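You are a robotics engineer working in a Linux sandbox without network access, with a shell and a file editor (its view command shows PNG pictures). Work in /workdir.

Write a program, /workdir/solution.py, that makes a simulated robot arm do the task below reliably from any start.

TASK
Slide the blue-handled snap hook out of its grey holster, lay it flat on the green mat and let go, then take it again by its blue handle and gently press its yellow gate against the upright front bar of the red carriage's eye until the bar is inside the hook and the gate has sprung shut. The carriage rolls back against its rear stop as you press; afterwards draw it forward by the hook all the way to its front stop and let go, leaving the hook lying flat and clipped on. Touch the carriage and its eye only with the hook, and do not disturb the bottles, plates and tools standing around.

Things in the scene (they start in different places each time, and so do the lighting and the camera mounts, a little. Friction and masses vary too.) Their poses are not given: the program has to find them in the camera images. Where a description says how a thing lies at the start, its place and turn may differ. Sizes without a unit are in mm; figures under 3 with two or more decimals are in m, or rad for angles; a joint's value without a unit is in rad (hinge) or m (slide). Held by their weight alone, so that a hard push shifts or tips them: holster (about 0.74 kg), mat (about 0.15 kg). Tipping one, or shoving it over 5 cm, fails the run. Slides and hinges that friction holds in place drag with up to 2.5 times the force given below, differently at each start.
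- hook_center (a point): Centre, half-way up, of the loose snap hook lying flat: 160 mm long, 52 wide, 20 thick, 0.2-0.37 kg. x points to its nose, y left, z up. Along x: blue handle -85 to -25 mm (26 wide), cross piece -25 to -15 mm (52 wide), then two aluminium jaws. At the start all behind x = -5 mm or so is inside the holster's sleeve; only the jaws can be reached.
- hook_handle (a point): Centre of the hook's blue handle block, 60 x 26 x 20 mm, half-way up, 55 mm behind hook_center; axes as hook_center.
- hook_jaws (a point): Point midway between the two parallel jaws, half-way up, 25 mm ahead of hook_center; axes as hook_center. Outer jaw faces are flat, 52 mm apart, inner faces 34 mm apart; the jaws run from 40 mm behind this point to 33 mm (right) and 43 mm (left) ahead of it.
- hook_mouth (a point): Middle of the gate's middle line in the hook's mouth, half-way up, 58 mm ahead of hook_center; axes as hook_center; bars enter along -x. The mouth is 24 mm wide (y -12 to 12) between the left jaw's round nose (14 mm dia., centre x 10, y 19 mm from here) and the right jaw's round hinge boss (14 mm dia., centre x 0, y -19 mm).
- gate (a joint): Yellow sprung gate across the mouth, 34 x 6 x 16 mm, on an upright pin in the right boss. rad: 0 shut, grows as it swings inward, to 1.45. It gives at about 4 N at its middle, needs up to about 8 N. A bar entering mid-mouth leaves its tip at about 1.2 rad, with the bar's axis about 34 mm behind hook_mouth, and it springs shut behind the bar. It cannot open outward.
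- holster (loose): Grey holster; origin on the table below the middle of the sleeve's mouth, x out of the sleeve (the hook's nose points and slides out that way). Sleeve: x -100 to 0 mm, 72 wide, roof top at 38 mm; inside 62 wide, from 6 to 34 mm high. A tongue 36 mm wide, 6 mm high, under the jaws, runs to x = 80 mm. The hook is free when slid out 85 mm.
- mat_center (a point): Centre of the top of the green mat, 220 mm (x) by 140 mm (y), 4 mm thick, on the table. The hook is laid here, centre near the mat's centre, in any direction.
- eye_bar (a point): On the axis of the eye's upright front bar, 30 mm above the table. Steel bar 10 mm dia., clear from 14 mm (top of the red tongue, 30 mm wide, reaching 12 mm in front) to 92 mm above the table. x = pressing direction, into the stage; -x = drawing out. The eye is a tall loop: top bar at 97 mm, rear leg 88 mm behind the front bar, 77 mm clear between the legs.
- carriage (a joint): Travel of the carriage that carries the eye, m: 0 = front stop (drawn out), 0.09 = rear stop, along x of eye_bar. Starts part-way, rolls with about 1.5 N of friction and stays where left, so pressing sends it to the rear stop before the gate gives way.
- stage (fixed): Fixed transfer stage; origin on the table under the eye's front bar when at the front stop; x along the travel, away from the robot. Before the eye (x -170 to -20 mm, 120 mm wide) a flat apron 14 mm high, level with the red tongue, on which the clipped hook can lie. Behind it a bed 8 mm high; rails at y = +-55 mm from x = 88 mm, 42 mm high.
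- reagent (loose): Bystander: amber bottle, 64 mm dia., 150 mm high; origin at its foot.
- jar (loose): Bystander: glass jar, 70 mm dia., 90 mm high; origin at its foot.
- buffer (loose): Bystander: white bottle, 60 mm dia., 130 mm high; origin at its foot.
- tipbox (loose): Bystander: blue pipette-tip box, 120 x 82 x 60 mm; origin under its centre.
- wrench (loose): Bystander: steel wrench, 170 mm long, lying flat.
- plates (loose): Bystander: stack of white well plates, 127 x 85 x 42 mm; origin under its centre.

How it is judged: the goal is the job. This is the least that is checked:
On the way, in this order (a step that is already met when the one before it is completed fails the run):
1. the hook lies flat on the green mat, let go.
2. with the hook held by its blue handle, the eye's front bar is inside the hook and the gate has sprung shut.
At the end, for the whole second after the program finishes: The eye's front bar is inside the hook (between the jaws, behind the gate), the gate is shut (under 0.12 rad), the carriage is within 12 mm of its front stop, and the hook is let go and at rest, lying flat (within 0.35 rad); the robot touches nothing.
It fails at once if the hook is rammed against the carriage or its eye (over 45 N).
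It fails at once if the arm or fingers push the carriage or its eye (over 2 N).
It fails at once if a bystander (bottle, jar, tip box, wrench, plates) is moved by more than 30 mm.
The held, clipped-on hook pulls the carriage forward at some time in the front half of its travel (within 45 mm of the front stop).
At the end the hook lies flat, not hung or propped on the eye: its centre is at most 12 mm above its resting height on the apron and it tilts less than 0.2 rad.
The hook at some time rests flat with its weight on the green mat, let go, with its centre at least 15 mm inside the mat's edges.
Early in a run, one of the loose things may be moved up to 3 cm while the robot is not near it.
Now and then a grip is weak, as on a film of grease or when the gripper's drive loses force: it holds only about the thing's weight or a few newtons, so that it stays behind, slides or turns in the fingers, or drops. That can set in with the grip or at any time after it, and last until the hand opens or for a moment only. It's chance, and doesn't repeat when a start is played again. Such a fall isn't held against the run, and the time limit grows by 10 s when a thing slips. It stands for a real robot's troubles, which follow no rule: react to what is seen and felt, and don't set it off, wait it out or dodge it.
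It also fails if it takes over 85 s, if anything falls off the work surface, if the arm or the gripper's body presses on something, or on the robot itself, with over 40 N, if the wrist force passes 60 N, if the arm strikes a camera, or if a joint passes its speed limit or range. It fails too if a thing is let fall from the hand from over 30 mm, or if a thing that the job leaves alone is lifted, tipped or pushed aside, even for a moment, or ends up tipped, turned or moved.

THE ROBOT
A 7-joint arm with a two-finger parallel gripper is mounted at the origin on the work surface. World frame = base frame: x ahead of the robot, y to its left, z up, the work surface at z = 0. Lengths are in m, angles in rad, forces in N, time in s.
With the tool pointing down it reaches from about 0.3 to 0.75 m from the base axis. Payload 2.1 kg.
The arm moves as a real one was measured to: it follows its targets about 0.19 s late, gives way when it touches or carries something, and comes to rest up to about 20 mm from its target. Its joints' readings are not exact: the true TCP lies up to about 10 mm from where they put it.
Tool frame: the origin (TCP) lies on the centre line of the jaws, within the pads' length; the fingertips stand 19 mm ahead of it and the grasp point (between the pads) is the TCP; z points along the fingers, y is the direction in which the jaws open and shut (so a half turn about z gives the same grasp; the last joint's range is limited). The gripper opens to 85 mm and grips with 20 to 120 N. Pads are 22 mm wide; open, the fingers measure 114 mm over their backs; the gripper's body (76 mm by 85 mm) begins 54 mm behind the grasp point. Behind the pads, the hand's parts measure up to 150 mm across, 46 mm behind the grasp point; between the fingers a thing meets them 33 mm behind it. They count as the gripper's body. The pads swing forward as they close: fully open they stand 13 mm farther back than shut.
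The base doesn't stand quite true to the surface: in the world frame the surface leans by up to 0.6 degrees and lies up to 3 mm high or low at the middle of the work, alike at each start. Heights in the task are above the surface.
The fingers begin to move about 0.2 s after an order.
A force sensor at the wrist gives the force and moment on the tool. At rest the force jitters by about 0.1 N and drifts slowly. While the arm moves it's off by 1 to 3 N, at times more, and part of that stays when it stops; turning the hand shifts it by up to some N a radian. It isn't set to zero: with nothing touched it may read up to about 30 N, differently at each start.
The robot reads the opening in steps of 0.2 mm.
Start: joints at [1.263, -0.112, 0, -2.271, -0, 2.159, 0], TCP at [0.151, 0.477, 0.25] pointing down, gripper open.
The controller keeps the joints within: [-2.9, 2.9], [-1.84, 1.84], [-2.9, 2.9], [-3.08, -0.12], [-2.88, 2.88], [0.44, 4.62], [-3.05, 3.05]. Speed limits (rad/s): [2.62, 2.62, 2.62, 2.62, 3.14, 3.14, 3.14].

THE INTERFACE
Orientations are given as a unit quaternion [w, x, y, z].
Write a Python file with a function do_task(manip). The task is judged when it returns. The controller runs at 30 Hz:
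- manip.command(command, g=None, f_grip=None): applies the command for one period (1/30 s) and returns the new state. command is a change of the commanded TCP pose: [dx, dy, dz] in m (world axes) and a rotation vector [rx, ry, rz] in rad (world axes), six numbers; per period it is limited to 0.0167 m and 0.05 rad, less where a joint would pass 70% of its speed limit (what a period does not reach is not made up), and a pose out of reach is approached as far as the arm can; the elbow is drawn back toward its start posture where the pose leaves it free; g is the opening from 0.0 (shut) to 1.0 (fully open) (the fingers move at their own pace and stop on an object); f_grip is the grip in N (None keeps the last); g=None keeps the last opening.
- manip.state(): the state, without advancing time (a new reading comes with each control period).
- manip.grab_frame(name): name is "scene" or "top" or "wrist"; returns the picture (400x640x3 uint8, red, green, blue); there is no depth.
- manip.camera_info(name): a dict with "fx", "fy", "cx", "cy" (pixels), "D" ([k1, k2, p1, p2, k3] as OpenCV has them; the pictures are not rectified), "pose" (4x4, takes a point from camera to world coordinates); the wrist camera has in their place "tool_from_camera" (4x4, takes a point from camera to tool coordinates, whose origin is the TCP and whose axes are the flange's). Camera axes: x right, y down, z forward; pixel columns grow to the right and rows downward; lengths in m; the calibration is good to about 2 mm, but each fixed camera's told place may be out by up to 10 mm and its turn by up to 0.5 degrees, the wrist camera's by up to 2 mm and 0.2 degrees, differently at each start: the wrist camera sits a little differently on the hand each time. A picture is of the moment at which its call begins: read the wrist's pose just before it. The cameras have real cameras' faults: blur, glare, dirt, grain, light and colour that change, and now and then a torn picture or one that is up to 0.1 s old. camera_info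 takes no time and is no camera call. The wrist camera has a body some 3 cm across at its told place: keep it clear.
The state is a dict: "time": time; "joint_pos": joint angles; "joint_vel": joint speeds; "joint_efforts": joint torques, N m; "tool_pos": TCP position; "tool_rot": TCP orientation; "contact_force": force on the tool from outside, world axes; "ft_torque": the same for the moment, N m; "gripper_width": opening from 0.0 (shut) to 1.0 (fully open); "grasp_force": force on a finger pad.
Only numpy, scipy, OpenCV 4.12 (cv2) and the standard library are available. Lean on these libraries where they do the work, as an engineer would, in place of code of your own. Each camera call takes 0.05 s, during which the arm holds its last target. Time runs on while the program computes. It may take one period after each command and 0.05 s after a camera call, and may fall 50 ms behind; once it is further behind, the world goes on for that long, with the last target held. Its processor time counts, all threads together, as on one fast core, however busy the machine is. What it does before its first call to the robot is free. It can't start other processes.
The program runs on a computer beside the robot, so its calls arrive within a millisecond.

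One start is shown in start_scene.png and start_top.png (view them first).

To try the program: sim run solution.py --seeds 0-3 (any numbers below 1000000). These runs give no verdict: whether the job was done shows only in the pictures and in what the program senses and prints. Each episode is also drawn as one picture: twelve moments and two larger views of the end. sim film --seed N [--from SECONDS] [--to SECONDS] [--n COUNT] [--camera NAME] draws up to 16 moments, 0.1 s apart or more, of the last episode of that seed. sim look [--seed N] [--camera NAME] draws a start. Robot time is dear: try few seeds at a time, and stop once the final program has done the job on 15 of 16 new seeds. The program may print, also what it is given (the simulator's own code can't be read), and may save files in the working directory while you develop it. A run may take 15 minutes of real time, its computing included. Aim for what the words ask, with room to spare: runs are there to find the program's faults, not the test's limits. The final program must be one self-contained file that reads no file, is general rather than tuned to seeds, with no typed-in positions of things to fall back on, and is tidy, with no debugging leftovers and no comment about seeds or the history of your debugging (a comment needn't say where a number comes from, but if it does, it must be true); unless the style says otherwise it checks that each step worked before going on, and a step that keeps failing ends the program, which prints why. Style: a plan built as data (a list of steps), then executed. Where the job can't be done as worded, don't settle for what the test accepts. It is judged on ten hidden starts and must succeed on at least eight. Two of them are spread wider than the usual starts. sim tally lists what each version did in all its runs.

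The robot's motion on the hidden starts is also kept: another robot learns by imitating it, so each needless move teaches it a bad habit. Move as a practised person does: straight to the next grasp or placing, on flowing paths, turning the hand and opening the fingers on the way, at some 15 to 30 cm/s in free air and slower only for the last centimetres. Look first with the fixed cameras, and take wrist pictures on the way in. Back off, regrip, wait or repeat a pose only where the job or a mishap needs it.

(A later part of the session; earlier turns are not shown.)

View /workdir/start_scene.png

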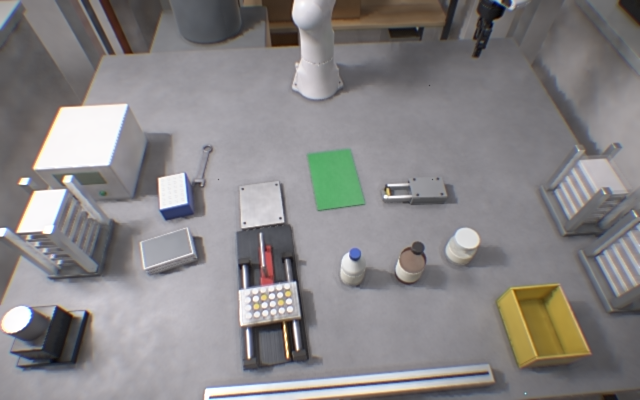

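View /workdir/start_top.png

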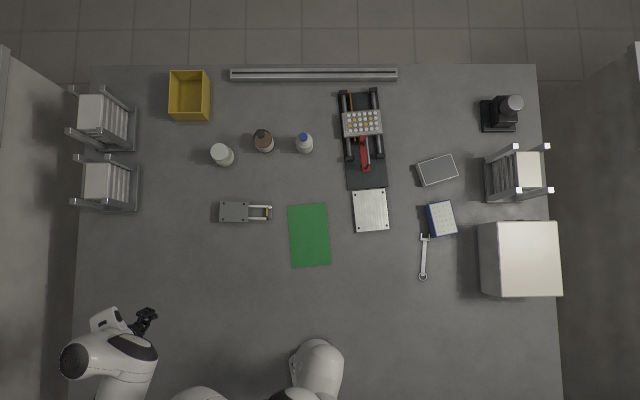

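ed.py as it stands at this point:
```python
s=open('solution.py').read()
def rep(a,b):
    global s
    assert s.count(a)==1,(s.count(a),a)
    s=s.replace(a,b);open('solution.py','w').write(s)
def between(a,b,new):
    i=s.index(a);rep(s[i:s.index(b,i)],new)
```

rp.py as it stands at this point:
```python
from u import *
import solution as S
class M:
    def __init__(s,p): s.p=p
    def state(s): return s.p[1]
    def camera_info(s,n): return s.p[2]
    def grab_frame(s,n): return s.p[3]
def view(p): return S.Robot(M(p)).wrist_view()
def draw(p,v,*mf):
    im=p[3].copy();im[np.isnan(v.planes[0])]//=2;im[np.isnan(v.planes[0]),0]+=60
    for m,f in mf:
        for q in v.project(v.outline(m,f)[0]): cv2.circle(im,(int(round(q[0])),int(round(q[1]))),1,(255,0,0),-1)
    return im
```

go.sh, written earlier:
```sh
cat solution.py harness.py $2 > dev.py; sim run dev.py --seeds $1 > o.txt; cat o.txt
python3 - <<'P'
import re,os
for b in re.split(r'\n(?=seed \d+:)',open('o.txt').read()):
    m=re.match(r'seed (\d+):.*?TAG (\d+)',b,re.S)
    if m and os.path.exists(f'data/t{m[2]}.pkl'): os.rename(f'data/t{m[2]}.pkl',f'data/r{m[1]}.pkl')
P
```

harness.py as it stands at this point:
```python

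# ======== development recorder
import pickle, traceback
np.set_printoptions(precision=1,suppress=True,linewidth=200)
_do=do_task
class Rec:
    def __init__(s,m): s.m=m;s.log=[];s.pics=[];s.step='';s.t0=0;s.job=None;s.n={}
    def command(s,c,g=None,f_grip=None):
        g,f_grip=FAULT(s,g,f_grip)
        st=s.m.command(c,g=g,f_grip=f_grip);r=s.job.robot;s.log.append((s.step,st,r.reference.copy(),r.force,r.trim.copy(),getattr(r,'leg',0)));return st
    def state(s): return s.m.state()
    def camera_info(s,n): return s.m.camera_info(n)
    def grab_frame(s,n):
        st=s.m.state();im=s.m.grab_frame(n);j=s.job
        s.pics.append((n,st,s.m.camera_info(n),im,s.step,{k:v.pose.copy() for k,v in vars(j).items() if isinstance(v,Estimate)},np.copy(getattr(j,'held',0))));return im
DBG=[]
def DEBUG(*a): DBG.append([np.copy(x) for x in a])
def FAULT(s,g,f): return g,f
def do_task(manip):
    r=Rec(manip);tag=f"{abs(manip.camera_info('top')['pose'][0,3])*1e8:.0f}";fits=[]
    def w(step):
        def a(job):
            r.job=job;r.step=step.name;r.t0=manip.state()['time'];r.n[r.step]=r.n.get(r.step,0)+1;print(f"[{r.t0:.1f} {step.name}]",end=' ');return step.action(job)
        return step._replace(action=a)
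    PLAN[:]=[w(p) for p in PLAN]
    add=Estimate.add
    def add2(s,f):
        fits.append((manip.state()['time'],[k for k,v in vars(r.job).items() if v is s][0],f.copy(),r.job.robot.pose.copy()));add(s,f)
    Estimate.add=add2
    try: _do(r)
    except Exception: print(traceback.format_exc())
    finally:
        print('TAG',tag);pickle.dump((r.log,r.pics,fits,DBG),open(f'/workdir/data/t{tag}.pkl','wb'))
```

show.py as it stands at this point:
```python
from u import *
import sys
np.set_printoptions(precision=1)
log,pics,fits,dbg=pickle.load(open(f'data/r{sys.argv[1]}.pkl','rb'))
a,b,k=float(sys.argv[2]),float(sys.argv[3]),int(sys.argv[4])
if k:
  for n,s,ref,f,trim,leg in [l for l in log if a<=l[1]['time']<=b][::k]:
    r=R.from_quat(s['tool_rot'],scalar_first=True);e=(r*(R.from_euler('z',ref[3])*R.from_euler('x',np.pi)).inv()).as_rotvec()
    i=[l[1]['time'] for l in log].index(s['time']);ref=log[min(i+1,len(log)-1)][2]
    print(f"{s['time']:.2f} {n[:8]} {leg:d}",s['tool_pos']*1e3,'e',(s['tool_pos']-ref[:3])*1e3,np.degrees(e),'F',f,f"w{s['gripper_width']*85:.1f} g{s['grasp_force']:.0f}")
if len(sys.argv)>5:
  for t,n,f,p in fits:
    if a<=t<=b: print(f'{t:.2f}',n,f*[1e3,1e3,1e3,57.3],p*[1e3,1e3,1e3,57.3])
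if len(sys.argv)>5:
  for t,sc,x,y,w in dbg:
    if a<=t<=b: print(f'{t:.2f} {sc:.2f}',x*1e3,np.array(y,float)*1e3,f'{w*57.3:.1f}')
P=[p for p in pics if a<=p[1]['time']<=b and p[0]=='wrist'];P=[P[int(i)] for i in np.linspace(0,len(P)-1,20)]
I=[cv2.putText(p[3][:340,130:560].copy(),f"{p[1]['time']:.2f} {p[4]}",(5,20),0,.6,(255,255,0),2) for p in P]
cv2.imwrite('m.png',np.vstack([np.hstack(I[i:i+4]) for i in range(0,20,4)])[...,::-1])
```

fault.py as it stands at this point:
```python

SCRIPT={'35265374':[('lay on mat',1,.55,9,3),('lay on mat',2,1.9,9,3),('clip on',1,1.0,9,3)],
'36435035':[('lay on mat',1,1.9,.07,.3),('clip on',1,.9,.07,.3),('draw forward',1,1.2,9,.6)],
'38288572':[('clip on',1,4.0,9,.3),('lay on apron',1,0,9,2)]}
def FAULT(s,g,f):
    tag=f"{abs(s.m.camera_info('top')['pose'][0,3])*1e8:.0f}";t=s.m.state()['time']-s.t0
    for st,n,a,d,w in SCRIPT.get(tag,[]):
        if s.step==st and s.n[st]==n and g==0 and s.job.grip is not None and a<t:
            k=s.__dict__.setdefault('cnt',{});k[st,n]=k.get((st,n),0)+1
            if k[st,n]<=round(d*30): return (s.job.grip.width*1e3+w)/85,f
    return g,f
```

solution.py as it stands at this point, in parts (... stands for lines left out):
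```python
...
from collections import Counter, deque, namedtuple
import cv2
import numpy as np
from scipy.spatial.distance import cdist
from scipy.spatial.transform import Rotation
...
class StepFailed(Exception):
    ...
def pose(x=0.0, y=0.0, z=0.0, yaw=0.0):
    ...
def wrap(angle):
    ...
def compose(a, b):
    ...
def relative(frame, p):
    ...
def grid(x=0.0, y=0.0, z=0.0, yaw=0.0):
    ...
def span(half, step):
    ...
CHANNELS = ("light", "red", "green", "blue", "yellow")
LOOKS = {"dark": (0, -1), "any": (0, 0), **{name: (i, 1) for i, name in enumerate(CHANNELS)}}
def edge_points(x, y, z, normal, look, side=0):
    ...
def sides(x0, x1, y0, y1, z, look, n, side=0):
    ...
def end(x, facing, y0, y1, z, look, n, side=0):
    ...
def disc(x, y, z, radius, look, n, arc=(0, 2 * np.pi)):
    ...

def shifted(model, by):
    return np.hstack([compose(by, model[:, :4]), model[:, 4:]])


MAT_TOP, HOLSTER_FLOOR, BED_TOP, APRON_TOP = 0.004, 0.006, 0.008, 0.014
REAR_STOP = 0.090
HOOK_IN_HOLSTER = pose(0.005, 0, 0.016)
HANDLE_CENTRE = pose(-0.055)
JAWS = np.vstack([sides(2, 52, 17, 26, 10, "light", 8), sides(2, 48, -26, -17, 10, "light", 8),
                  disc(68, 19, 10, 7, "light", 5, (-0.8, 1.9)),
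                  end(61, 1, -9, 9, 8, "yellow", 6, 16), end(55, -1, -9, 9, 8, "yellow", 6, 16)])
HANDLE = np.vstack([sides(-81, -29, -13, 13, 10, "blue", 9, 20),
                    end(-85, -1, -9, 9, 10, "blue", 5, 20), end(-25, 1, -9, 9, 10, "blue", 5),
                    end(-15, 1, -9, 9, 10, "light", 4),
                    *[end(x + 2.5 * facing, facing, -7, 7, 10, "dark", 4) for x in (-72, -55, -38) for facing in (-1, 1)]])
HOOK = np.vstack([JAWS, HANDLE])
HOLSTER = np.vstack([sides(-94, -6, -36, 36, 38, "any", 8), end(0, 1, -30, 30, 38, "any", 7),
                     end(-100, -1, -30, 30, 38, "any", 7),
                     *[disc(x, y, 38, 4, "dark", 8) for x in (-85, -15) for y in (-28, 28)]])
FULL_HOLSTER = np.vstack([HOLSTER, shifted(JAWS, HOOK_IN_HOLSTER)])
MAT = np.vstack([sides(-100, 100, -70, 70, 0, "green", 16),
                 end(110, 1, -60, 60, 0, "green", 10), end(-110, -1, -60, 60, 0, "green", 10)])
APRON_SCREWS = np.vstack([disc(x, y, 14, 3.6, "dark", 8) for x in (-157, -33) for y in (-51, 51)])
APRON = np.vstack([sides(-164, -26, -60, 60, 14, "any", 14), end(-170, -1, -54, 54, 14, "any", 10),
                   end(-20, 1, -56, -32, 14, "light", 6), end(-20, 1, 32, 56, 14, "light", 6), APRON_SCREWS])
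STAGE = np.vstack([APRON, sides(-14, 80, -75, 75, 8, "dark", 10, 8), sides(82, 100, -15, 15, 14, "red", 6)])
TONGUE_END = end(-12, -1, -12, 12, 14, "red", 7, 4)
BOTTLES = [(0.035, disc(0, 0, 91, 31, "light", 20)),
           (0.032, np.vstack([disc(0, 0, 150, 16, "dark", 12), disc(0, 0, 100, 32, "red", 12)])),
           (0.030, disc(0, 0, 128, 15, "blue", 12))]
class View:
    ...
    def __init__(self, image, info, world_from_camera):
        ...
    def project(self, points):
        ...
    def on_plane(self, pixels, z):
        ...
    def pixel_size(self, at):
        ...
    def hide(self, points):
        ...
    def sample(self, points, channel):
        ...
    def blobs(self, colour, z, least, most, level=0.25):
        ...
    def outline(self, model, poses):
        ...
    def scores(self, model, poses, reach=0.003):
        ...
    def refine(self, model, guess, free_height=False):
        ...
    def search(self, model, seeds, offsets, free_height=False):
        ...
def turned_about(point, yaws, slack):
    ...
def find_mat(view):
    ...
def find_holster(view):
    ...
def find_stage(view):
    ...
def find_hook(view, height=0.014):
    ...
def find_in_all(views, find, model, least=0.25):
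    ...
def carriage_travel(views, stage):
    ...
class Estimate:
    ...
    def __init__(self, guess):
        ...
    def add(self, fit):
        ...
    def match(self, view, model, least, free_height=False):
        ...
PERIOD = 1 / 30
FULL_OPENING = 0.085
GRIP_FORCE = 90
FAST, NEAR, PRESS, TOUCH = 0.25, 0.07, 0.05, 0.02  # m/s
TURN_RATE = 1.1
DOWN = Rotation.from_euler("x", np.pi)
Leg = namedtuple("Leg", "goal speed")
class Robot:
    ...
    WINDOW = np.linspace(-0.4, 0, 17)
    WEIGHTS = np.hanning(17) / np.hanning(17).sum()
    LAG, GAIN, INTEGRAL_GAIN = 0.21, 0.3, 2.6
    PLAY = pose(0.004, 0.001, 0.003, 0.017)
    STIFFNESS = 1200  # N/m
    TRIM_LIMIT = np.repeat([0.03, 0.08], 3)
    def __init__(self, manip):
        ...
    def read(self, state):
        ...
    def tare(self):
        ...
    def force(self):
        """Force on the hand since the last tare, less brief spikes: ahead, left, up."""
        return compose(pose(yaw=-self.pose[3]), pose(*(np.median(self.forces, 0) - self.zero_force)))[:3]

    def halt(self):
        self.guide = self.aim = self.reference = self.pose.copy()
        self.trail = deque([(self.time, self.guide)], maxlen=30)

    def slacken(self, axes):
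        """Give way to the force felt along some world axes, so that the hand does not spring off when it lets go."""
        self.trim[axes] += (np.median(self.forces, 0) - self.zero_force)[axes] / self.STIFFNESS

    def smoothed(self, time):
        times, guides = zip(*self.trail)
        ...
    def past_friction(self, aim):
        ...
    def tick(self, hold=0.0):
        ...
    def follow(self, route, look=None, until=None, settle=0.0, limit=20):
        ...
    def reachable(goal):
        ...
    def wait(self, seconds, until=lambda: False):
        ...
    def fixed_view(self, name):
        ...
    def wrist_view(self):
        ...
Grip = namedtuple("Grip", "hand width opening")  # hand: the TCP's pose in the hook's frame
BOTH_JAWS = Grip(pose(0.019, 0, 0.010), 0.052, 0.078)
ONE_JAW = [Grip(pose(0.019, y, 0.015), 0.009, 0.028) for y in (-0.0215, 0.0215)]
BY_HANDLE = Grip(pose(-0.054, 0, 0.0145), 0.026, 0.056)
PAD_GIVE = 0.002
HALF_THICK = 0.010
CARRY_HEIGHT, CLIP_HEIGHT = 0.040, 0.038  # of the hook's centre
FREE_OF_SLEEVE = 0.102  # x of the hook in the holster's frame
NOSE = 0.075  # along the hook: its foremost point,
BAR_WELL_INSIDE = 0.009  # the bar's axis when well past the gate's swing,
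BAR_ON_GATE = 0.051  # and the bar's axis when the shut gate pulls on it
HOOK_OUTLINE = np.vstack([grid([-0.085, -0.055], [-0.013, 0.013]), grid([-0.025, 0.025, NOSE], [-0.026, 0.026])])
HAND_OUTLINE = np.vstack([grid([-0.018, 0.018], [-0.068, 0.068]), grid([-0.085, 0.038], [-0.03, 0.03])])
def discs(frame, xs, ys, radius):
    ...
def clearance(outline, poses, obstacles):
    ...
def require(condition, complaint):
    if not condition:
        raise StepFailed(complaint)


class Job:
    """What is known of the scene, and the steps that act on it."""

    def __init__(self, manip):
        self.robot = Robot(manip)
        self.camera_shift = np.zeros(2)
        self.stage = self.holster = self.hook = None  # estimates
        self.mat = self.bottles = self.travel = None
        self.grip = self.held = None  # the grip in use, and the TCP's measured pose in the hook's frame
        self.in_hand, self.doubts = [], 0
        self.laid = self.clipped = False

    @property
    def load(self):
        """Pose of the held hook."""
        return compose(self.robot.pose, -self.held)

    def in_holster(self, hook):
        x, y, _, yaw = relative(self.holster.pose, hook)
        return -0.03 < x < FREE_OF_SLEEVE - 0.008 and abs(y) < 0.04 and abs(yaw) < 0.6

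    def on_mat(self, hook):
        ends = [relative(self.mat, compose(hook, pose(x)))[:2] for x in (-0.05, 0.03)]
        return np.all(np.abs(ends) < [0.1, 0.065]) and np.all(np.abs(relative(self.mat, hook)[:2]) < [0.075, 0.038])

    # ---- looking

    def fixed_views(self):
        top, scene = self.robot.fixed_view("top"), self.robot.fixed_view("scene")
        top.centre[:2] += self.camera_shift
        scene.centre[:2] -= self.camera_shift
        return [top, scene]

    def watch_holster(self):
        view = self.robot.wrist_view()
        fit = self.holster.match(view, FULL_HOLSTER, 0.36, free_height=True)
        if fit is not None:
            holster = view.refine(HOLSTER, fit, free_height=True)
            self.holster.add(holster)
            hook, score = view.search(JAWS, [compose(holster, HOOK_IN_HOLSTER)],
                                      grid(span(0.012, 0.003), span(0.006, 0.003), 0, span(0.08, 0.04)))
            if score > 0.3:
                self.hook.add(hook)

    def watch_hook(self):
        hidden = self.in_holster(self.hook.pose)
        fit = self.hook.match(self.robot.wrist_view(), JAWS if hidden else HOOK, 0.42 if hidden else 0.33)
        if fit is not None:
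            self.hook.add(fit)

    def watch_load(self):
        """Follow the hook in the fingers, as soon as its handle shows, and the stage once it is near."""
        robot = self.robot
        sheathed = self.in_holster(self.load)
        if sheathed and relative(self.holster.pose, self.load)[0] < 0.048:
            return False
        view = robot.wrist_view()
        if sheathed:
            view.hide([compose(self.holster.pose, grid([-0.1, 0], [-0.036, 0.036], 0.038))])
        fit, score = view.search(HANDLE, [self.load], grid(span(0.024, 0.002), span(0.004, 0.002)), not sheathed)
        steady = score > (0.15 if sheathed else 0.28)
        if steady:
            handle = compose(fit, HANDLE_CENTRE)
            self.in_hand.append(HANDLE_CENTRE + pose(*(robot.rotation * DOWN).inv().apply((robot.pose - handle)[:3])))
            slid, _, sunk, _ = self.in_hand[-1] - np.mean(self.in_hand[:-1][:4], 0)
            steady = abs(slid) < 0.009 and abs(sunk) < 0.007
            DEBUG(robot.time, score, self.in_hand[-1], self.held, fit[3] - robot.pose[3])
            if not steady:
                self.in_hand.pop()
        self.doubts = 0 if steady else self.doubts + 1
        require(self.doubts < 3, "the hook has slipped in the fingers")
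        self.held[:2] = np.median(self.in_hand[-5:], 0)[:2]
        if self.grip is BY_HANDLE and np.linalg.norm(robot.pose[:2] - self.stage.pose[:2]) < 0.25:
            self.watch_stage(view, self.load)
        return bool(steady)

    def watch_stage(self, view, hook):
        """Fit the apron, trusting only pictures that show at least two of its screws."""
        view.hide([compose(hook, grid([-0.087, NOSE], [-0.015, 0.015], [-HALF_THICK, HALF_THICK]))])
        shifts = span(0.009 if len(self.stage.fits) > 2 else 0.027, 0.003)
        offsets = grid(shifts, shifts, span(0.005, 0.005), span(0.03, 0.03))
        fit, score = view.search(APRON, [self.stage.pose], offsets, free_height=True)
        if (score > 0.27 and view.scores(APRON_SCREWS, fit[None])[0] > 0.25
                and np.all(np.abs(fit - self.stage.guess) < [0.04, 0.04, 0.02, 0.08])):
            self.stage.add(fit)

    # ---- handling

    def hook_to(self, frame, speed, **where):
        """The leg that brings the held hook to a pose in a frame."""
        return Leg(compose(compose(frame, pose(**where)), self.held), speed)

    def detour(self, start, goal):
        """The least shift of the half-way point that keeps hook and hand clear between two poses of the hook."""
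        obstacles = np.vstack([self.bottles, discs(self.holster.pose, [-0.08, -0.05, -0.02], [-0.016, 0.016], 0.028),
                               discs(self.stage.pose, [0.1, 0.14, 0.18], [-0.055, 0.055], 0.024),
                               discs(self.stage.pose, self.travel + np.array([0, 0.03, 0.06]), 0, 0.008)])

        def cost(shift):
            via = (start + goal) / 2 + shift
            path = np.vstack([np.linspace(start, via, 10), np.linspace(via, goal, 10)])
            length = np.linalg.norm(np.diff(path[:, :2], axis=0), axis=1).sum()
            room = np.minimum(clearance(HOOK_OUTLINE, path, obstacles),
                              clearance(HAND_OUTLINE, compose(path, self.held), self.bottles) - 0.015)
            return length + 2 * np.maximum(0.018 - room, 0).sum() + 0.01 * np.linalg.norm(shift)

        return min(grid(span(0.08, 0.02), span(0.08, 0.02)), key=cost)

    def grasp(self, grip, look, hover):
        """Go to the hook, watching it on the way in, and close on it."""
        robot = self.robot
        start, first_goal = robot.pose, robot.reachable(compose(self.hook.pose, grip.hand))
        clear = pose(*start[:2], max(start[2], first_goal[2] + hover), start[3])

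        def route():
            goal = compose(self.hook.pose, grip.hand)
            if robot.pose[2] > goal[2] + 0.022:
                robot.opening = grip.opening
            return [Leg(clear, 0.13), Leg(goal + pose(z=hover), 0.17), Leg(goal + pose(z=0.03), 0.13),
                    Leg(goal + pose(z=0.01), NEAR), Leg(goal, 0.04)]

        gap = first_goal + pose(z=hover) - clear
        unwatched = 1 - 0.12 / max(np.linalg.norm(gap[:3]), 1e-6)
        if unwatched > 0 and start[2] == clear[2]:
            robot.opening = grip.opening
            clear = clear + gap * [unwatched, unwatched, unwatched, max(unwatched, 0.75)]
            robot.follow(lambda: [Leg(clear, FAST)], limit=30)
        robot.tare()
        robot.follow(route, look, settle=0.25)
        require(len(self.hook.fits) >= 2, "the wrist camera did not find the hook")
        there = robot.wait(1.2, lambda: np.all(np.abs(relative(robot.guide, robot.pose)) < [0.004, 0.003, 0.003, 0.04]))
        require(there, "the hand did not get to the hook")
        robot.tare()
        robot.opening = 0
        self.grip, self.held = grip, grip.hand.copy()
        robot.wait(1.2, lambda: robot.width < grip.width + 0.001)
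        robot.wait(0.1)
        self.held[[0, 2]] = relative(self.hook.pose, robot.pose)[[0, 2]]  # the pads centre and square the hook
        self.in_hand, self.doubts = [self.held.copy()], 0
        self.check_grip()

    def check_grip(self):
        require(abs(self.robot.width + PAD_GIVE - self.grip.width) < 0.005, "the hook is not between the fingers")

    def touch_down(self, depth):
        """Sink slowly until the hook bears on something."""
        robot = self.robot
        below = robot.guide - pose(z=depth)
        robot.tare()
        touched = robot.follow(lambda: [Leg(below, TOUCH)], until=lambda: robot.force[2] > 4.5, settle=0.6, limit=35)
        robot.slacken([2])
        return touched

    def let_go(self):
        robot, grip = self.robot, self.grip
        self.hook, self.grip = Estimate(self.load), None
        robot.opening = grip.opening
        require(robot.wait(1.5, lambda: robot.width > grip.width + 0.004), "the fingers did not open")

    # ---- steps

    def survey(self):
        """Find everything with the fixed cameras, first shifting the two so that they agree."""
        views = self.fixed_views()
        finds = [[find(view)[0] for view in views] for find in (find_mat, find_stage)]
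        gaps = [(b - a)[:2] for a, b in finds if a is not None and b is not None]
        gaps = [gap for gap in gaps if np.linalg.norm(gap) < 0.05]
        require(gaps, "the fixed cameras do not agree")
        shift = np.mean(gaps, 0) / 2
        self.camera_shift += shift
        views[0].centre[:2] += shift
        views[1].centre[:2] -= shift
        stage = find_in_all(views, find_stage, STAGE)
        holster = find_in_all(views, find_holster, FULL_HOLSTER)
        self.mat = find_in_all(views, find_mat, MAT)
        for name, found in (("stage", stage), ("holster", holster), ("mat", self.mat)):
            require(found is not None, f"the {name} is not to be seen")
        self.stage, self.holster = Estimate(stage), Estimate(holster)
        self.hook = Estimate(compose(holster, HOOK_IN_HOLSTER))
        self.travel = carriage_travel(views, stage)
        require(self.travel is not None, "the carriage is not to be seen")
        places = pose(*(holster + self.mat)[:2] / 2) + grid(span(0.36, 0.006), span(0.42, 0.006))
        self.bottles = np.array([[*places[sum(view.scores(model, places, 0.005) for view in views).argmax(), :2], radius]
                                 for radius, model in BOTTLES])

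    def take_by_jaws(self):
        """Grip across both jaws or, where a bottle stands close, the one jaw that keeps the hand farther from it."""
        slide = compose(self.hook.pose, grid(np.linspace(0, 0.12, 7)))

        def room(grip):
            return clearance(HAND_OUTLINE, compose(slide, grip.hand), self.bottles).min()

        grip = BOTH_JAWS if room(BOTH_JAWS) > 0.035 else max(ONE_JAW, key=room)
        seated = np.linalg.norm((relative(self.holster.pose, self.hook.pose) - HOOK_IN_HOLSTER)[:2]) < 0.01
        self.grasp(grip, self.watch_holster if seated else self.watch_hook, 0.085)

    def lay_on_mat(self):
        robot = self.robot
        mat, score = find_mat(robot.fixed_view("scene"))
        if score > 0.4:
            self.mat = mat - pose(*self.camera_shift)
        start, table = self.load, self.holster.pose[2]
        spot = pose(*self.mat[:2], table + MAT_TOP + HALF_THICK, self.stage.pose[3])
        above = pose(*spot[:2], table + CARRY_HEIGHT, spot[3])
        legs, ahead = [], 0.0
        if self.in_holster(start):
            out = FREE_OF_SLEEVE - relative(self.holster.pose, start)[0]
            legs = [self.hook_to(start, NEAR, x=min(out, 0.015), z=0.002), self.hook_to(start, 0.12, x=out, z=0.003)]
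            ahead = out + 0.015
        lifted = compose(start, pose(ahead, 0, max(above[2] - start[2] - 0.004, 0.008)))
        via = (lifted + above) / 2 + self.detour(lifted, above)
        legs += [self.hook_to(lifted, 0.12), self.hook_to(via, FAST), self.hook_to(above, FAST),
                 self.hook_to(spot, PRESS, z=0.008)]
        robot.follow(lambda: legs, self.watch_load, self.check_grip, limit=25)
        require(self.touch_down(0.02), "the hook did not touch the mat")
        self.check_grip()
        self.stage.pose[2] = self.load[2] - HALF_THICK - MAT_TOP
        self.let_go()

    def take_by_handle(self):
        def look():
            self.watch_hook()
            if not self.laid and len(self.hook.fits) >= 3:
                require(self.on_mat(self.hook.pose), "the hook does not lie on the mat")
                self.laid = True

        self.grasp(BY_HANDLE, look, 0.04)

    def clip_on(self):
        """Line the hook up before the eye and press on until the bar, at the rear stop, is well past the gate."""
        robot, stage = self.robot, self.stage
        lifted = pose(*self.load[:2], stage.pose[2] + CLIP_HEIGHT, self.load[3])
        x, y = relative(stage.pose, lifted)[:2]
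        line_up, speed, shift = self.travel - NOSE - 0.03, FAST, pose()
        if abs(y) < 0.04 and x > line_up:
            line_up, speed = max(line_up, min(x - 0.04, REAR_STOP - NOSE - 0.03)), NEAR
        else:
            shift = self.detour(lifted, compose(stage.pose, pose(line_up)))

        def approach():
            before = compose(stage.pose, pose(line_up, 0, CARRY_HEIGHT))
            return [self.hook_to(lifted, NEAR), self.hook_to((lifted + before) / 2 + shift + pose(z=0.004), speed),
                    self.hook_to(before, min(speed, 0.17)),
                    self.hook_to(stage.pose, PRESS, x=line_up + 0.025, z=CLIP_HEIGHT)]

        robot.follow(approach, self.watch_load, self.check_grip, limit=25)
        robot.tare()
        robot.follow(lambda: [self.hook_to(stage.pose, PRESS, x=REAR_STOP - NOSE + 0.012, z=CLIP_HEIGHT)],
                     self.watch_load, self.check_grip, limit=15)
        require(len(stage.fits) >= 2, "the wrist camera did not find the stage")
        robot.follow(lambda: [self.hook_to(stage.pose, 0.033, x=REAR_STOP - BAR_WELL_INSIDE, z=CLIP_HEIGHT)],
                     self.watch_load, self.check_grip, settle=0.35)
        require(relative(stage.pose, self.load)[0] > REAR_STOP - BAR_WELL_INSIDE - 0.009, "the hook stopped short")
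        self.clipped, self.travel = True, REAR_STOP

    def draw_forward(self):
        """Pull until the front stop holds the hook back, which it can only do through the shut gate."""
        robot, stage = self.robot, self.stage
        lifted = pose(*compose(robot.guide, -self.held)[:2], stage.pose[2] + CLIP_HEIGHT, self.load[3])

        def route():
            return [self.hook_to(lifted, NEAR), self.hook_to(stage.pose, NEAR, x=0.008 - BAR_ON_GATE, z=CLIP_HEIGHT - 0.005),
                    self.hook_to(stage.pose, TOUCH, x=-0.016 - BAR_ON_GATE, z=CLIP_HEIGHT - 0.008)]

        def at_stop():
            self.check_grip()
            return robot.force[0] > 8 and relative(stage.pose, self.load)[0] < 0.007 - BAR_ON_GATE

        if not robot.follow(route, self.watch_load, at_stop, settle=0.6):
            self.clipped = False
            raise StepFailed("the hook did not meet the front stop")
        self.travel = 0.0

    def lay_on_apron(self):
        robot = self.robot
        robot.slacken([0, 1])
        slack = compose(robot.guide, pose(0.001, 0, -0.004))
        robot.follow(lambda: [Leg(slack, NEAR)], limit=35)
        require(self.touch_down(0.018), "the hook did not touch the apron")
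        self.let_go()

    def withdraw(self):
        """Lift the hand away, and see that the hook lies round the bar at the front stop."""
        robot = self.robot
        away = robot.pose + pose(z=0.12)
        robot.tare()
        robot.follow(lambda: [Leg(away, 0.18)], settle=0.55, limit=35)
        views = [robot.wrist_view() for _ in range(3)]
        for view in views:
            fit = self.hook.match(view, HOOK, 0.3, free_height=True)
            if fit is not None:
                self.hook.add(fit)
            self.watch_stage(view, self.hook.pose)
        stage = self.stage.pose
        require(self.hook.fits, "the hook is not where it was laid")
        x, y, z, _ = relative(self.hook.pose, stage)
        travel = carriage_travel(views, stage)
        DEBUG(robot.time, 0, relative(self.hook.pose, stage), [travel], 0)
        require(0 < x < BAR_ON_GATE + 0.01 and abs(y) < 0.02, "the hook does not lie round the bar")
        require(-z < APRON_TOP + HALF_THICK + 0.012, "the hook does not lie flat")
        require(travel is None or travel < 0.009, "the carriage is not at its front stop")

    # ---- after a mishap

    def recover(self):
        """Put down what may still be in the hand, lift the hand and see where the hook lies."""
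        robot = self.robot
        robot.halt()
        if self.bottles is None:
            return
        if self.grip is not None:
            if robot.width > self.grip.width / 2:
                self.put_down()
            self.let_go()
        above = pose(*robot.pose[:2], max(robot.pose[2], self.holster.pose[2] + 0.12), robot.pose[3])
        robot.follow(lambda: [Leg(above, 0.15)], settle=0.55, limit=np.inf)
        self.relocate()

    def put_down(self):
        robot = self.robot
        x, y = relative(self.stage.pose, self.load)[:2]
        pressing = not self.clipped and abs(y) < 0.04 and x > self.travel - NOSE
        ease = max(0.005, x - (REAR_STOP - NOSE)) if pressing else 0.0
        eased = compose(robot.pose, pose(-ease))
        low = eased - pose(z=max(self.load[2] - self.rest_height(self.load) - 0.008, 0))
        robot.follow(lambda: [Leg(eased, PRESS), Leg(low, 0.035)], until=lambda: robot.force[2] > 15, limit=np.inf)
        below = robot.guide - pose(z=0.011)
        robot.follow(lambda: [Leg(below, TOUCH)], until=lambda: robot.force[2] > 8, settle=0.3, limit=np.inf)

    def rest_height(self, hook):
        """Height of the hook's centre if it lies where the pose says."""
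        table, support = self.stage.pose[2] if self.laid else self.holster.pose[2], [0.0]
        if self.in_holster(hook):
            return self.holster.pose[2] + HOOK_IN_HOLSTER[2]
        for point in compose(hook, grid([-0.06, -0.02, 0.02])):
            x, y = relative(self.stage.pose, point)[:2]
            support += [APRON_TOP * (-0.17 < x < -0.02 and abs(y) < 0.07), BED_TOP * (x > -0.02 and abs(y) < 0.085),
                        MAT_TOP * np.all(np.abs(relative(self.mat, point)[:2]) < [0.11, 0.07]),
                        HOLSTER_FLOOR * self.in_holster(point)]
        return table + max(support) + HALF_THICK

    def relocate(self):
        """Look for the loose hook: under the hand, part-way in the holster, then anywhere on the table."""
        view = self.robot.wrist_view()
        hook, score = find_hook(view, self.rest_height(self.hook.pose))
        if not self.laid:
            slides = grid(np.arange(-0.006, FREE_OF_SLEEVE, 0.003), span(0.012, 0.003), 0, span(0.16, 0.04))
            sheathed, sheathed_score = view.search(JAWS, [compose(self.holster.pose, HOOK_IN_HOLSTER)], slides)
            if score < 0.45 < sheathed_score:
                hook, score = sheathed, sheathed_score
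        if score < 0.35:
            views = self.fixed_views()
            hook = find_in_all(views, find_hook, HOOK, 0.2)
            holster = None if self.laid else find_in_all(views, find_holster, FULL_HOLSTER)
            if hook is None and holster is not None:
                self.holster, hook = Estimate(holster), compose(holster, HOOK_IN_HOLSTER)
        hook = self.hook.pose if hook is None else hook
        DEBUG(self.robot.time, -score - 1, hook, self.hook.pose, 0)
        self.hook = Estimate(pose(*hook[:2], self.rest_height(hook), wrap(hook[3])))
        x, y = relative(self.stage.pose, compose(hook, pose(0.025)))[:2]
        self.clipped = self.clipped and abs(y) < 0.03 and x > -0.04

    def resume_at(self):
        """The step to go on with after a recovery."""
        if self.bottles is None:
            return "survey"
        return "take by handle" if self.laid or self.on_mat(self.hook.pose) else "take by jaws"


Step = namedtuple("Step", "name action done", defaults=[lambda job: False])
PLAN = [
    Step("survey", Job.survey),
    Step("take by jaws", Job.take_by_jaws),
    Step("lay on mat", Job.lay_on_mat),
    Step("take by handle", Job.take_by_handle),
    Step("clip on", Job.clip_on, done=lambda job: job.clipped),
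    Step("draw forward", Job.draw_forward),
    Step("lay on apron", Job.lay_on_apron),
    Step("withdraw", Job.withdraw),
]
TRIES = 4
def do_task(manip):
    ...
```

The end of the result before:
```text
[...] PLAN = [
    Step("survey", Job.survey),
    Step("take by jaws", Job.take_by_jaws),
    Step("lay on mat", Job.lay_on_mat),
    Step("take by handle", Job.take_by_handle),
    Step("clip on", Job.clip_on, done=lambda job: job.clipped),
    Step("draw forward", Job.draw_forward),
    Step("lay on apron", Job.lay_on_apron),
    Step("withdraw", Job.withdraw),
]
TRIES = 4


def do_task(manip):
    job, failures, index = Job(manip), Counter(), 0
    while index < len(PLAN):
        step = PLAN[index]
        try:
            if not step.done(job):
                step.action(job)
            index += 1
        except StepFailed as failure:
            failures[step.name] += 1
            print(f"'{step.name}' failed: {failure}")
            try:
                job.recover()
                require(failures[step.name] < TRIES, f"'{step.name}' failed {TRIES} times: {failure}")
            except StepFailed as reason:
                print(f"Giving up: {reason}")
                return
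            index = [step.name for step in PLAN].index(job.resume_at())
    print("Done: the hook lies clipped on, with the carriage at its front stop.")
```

```bash
cd /workdir; python3 - <<'E'
from ed import *
between('JAWS = np.vstack([sides(2','HANDLE = np','''GATE = np.vstack([end(61, 1, -9, 9, 8, "yellow", 6, 16), end(55, -1, -9, 9, 8, "yellow", 6, 16)])
JAWS = np.vstack([sides(2, 52, 17, 26, 10, "light", 8), sides(2, 48, -26, -17, 10, "light", 8),
                  disc(68, 19, 10, 7, "light", 5, (-0.8, 1.9)), GATE])
''')
rep('HOOK_IN_HOLSTER = pose(0.005','HOOK_IN_HOLSTER = pose(0.007')
between('            holster = view.refine(HOLSTER','    def watch_hook','''            seat = relative(self.holster.pose, self.hook.pose)[0]
            holster = view.refine(HOLSTER, fit, free_height=True)
            offsets = grid(np.arange(-0.009, 0.036, 0.003), span(0.006, 0.003), 0, span(0.08, 0.04))
            hook, score = view.search(JAWS, [compose(holster, HOOK_IN_HOLSTER)], offsets)
            if score > 0.25:
                if view.scores(GATE, hook[None])[0] < 0.6:  # the jaws alone do not show how far out the hook is
                    hook = compose(hook, pose(seat - relative(holster, hook)[0]))
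                self.holster.add(holster)
                self.hook.add(hook)

''')
rep('''    def slacken(''','''    def brake(self):
        """Come to rest smoothly, without the part of the path that the hand has not yet been sent along."""
        while len(self.trail) > 1 and self.trail[-1][0] > self.time - 0.17:
            self.trail.pop()
        self.guide = self.trail[-1][1]
        self.trail.append((self.time, self.guide))
        self.wait(0.35, lambda: np.linalg.norm(self.force) > 12)
        self.halt()

    def slacken(''')
rep('''        robot.halt()
        if self.bottles is None:
            return
''','''        if self.bottles is None:
            return
        robot.brake()
''')
rep('self.load)[0] < 0.048','self.load)[0] < 0.055')
rep('(0.15 if sheathed else 0.28)','(0.2 if sheathed else 0.28)')
rep('''        self.doubts = 0 if steady else self.doubts + 1
        require(self.doubts < 3,''','''        self.doubts = max(self.doubts - 0.5, 0) if steady else self.doubts + 1
        require(self.doubts < (1.5 if sheathed else 2.5),''')
rep('''            self.in_hand.append(HANDLE_CENTRE + pose(*(robot.rotation * DOWN).inv().apply((robot.pose - handle)[:3])))
            slid, _, sunk, _ = self.in_hand[-1] - np.mean(self.in_hand[:-1][:4], 0)
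''','''            held = HANDLE_CENTRE + pose(*(robot.rotation * DOWN).inv().apply((robot.pose - handle)[:3]))
            slid, _, sunk, _ = held - np.mean(self.in_hand[:4], 0)
''')
rep('score, self.in_hand[-1], self.held','score, held, self.held')
rep('''            if not steady:
                self.in_hand.pop()
''','''            if steady:
                self.in_hand.append(held)
''')
between('    def touch_down','    def let_go','''    def touch_down(self, height):
        """Sink slowly until the hook bears on the surface on which its centre is at that height."""
        robot = self.robot
        below = pose(*robot.guide[:2], height + self.held[2] - 0.012, robot.guide[3])
        robot.tare()
        touched = robot.follow(lambda: [Leg(below, TOUCH)], until=lambda: self.check_grip() or robot.force[2] > 4.5,
                               settle=0.6, limit=35)
        require(touched and self.load[2] < height + 0.01, "the hook did not come down flat")
        robot.slacken([2])

''')
rep('''        require(self.touch_down(0.02), "the hook did not touch the mat")
        self.check_grip()
        self.stage.pose[2] = self.load[2] - HALF_THICK - MAT_TOP
''','''        self.touch_down(spot[2])
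        self.stage.pose[2] += np.clip(self.load[2] - spot[2], -0.004, 0.002)
''')
rep('''        start, table = self.load, self.holster.pose[2]
''','''        start = self.load
        table = self.stage.pose[2] = self.holster.pose[2]
''')
rep('''        require(self.touch_down(0.018), "the hook did not touch the apron")
''','''        self.touch_down(self.stage.pose[2] + APRON_TOP + HALF_THICK)
''')
rep('Estimate(self.load), None','Estimate(self.at_rest(self.load)), None')
between('    def rest_height','        for point in compose(hook','''    def at_rest(self, hook):
        """The pose, brought to the height of whatever the hook would lie on there."""
        table, support = self.holster.pose[2] if self.in_holster(hook) else self.stage.pose[2], [0.0]
''')
rep('return table + max(support) + HALF_THICK','return pose(*hook[:2], table + max(support) + HALF_THICK, wrap(hook[3]))')
rep('self.rest_height(self.load)','self.at_rest(self.load)[2]')
rep('self.rest_height(self.hook.pose)','self.at_rest(self.hook.pose)[2]')
rep('Estimate(pose(*hook[:2], self.rest_height(hook), wrap(hook[3])))','Estimate(self.at_rest(hook))')
rep('''        if abs(y) < 0.04 and x > line_up:
            line_up, speed = max(line_up, min(x - 0.04, REAR_STOP - NOSE - 0.03)), NEAR
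''','''        if abs(y) < 0.04:  # taken up again on the stage: back off just enough to be clear of the bar
            line_up, speed = np.clip(line_up, min(x - 0.04, REAR_STOP - NOSE - 0.03), x), NEAR
''')
rep('''        robot.follow(route, look, settle=0.25)
        require(len(self.hook.fits) >= 2, "the wrist camera did not find the hook")
''','''        robot.follow(route, look, check_seen, settle=0.25)
''')
rep('''        gap = first_goal + pose(z=hover) - clear
''','''        def check_seen():
            going_in = robot.leg > 2 and robot.pose[2] < first_goal[2] + 0.035
            require(self.hook.fits or not going_in, "the wrist camera did not find the hook")

        gap = first_goal + pose(z=hover) - clear
''')
rep('''        there = robot.wait(1.2, lambda: np.all(np.abs(relative(robot.guide, robot.pose)) < [0.004, 0.003, 0.003, 0.04]))
        require(there, "the hand did not get to the hook")
''','''        robot.wait(1.2, lambda: np.all(np.abs(relative(robot.guide, robot.pose)) < [0.004, 0.003, 0.003, 0.04]))
        require(np.linalg.norm((robot.guide - robot.pose)[:3]) < 0.008, "the hand did not get to the hook")
''')
rep('''        self.travel = carriage_travel(views, stage)
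        require(self.travel is not None, "the carriage is not to be seen")
''','''        self.travel = carriage_travel(views, stage) or 0.0  # if unseen, keep clear of its whole travel
''')
rep('''            return [self.hook_to(lifted, NEAR), self.hook_to(stage.pose, NEAR, x=0.008''','''            return [self.hook_to(lifted, NEAR),
                    self.hook_to(stage.pose, NEAR, x=0.008''')
h=open('harness.py').read()
h=h.replace("print('TAG',tag);","r.pics=[(*p[:3],cv2.imencode('.jpg',p[3],[cv2.IMWRITE_JPEG_QUALITY,97,cv2.IMWRITE_JPEG_SAMPLING_FACTOR,cv2.IMWRITE_JPEG_SAMPLING_FACTOR_444])[1],*p[4:]) for p in r.pics];print('TAG',tag);")
open('harness.py','w').write(h)
open('u.py','a').write('''
def load(sd):
    log,pics,fits,dbg=pickle.load(open(f'data/r{sd}.pkl','rb'))
    return log,[(*p[:3],p[3] if p[3].ndim==3 else cv2.imdecode(p[3],1),*p[4:]) for p in pics],fits,dbg
''')
h=open('show.py').read().replace("pickle.load(open(f'data/r{sys.argv[1]}.pkl','rb'))","load(sys.argv[1])");open('show.py','w').write(h)
E
python3 - <<'E'
from rp import *
np.set_printoptions(precision=1)
rng=np.random.default_rng(0)
for sd in (3,4,5,9,10,11,14):
  log,pics,fits,dbg=load(sd)
  P=[p for p in pics if p[4]=='take by jaws' and p[1]['time']<6];o=[]
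  for k in range(4):
    a=k*1.6;off=S.pose(.04*np.cos(a),.04*np.sin(a),0,.15*(-1)**k)
    j=S.Job(M(P[0]));j.holster=S.Estimate(P[-1][5]['holster']*[1,1,0,1]+off);j.hook=S.Estimate(S.compose(j.holster.pose,S.HOOK_IN_HOLSTER))
    for p in P: j.robot.manip=M(p);j.watch_holster()
    o.append((len(j.hook.fits),round(max(np.linalg.norm((f-P[-1][5]['holster'])[:3]) for f in j.holster.fits)*1e3)))
  print(sd,len(P),o,np.array([S.relative(a,b)[0]*1e3 for a,b in zip(j.holster.fits,j.hook.fits)]))
E
cat > fault.py <<'E'

SCRIPT={'35265374':[('lay on mat',1,.1,9,1),('lay on mat',2,3.0,9,3),('clip on',1,1.0,9,3)],
'36435035':[('lay on mat',1,1.9,.1,.3),('clip on',1,.9,.07,.3),('draw forward',1,1.2,9,.6)],
'38288572':[('lay on mat',1,1.3,9,3),('clip on',1,4.0,9,.3),('draw forward',1,2.2,9,.3)]}
def FAULT(s,g,f):
    tag=f"{abs(s.m.camera_info('top')['pose'][0,3])*1e8:.0f}";t=s.m.state()['time']-s.t0
    for st,n,a,d,w in SCRIPT.get(tag,[]):
        if s.step==st and s.n[st]==n and g==0 and s.job.grip is not None and a<t:
            k=s.__dict__.setdefault('cnt',{});k[st,n]=k.get((st,n),0)+1
            if k[st,n]<=round(d*30): return (s.job.grip.width*1e3+w)/85,f
    return g,f
E
bash go.sh 11-13 fault.py; python3 summ.py 11 12 13
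```

```text
3 8 [(6, 4), (6, 4), (6, 4), (6, 4)] [9.2 9.1 8.5 9.5 9.7 8.9]
4 9 [(6, 3), (6, 3), (6, 3), (6, 3)] [7.  7.  7.  7.  7.1 7.1]
5 9 [(7, 6), (7, 7), (7, 7), (7, 7)] [ 9.7 10.2 11.3 11.5 11.2 11.3 11.2]
9 9 [(6, 7), (6, 7), (6, 7), (6, 7)] [8.3 9.7 9.1 9.1 9.1 9.1]
10 9 [(4, 1), (4, 1), (4, 1), (4, 1)] [7. 7. 7. 7.]
11 8 [(5, 3), (5, 3), (5, 3), (5, 3)] [6.2 6.6 7.1 7.3 7.1]
14 9 [(2, 1), (2, 1), (2, 1), (2, 1)] [7. 7.]
seed 11: ran (41.22 s, 1.65 s of it while the program computed)
  peaks (forces smoothed over 0.04 s; joint_speed as a share of its limit): {'wrist_N': 36.43, 'joint_speed': 0.47}
  printed:
    [0.0 survey] [0.9 take by jaws] [5.6 lay on mat] 'lay on mat' failed: the hook has slipped in the fingers
    [9.4 take by jaws] [11.7 lay on mat] [15.9 take by handle] [18.4 clip on] 'clip on' failed: the hook has slipped in the fingers
    [22.9 take by handle] [25.4 clip on] 'clip on' failed: the hook has slipped in the fingers
    [28.5 take by handle] [30.4 clip on] 'clip on' failed: the hook is not between the fingers
    [33.1 take by handle] [36.4 clip on] 'clip on' failed: the hand met 25 N
    Giving up: 'clip on' failed 4 times: the hand met 25 N
    TAG 35265374
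seed 12: ran (41.92 s, 1.08 s of it while the program computed)
  peaks (forces smoothed over 0.04 s; joint_speed as a share of its limit): {'wrist_N': 16.13, 'joint_speed': 0.46}
  printed:
    [0.0 survey] [0.7 take by jaws] [5.5 lay on mat] 'lay on mat' failed: the hook is not between the fingers
    [9.8 take by jaws] [12.0 lay on mat] [14.3 take by handle] [16.8 clip on] 'clip on' failed: the hook has slipped in the fingers
    [21.7 take by handle] [23.7 clip on] [28.8 draw forward] 'draw forward' failed: the hook has slipped in the fingers
    [33.5 take by handle] [35.8 draw forward] [37.9 lay on apron] [39.1 withdraw] Done: the hook lies clipped on, with the carriage at its front stop.
    TAG 36435035
seed 13: ran (53.24 s, 1.23 s of it while the program computed)
  peaks (forces smoothed over 0.04 s; joint_speed as a share of its limit): {'wrist_N': 11.68, 'joint_speed': 0.5}
  printed:
    [0.0 survey] [0.7 take by jaws] [5.5 lay on mat] 'lay on mat' failed: the hook has slipped in the fingers
    [11.0 take by jaws] [13.9 lay on mat] [16.7 take by handle] [19.2 clip on] 'clip on' failed: the hook has slipped in the fingers
    [28.9 take by handle] [31.1 clip on] 'clip on' failed: the hook is not between the fingers
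    [33.7 take by handle] [35.7 clip on] [40.0 draw forward] 'draw forward' failed: the hook has slipped in the fingers
    [45.5 take by handle] [47.4 draw forward] [49.1 lay on apron] [50.3 withdraw] Done: the hook lies clipped on, with the carriage at its front stop.
    TAG 38288572
seed 11 drawn, picture: /workdir/pics/film_47_11.png
seed 12 drawn, picture: /workdir/pics/film_47_12.png
seed 13 drawn, picture: /workdir/pics/film_47_13.png
3 run
== seed 11
 F y jaws:[2 3 5] on mat:[2 2 9] handle:[11  6 14] lip on:[12 29 18]
  jaw 8 sc 0.59 held0 [18.8  0.  12.5] med [22.7  3.2 13.   1.8] min [22.6  2.9 12.1  1.2] max [22.9  3.6 13.3  2.4]
  hnd 17 sc 0.62 held0 [-48.7   0.   14.6] med [-55.6   0.2  18.9   1.9] min [-59.3  -0.2  13.   -0.7] max [-50.3   0.9  29.1   3.2]
  stage 13 first [ 2.3  1.2  1.5 -0.7] [ 0.9  0.8  2.  -0.2] [-2.5 -2.8 -6.2  0.4] nholster 13
== seed 12
 F y jaws:[2 2 3] on mat:[3 2 7] handle:[2 1 2] lip on:[ 8  5 10] orward:[8 1 4]  apron:[10  1 12] thdraw:[1 1 2]
  jaw 10 sc 0.38 held0 [16.8  0.  12.3] med [19.4  0.5 13.6 -0.3] min [19.2 -0.7 11.9 -1.2] max [21.7  2.2 39.4  1. ]
  hnd 48 sc 0.29 held0 [-53.    0.   13.8] med [-54.6   1.7  15.3   1. ] min [-82.8  -1.3   9.   -1.4] max [-53.1   2.8  30.    3. ]
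  stage 38 first [ 2.6  1.4  0.3 -0.1] [1.8 1.4 0.1 0. ] [1.5 1.7 0.1 0.2] nholster 8
  depth 50 mouth y -0.4..1.4 zmin 19 end [(array([ 53.1,  -3.4, -30.1,  -7.4]), array([None], dtype=object))]
== seed 13
 F y jaws:[2 4 1] on mat:[3 2 7] handle:[2 2 2] lip on:[ 6  3 10] orward:[7 1 4]  apron:[10  0 10] thdraw:[1 1 1]
  jaw 12 sc 0.39 held0 [17.3  0.  11.2] med [21.2  3.  14.1  2.3] min [18.5 -2.5  6.5 -3.9] max [35.3  5.9 41.7  2.6]
  hnd 65 sc 0.56 held0 [-52.3   0.   14.6] med [-49.8  -0.5  13.7   0.4] min [-59.6  -2.9   7.4  -4.8] max [-36.    3.   31.7   2.4]
  stage 61 first [ 6.7 -1.5  4.3  1. ] [6.  3.  0.7 0.3] [ 3.7  2.3 -1.1  0.2] nholster 5
  depth 49 mouth y -2.8..4.4 zmin 18 end [(array([ 53.1,  -1.5, -31.4, -21.2]), array([None], dtype=object))]
```

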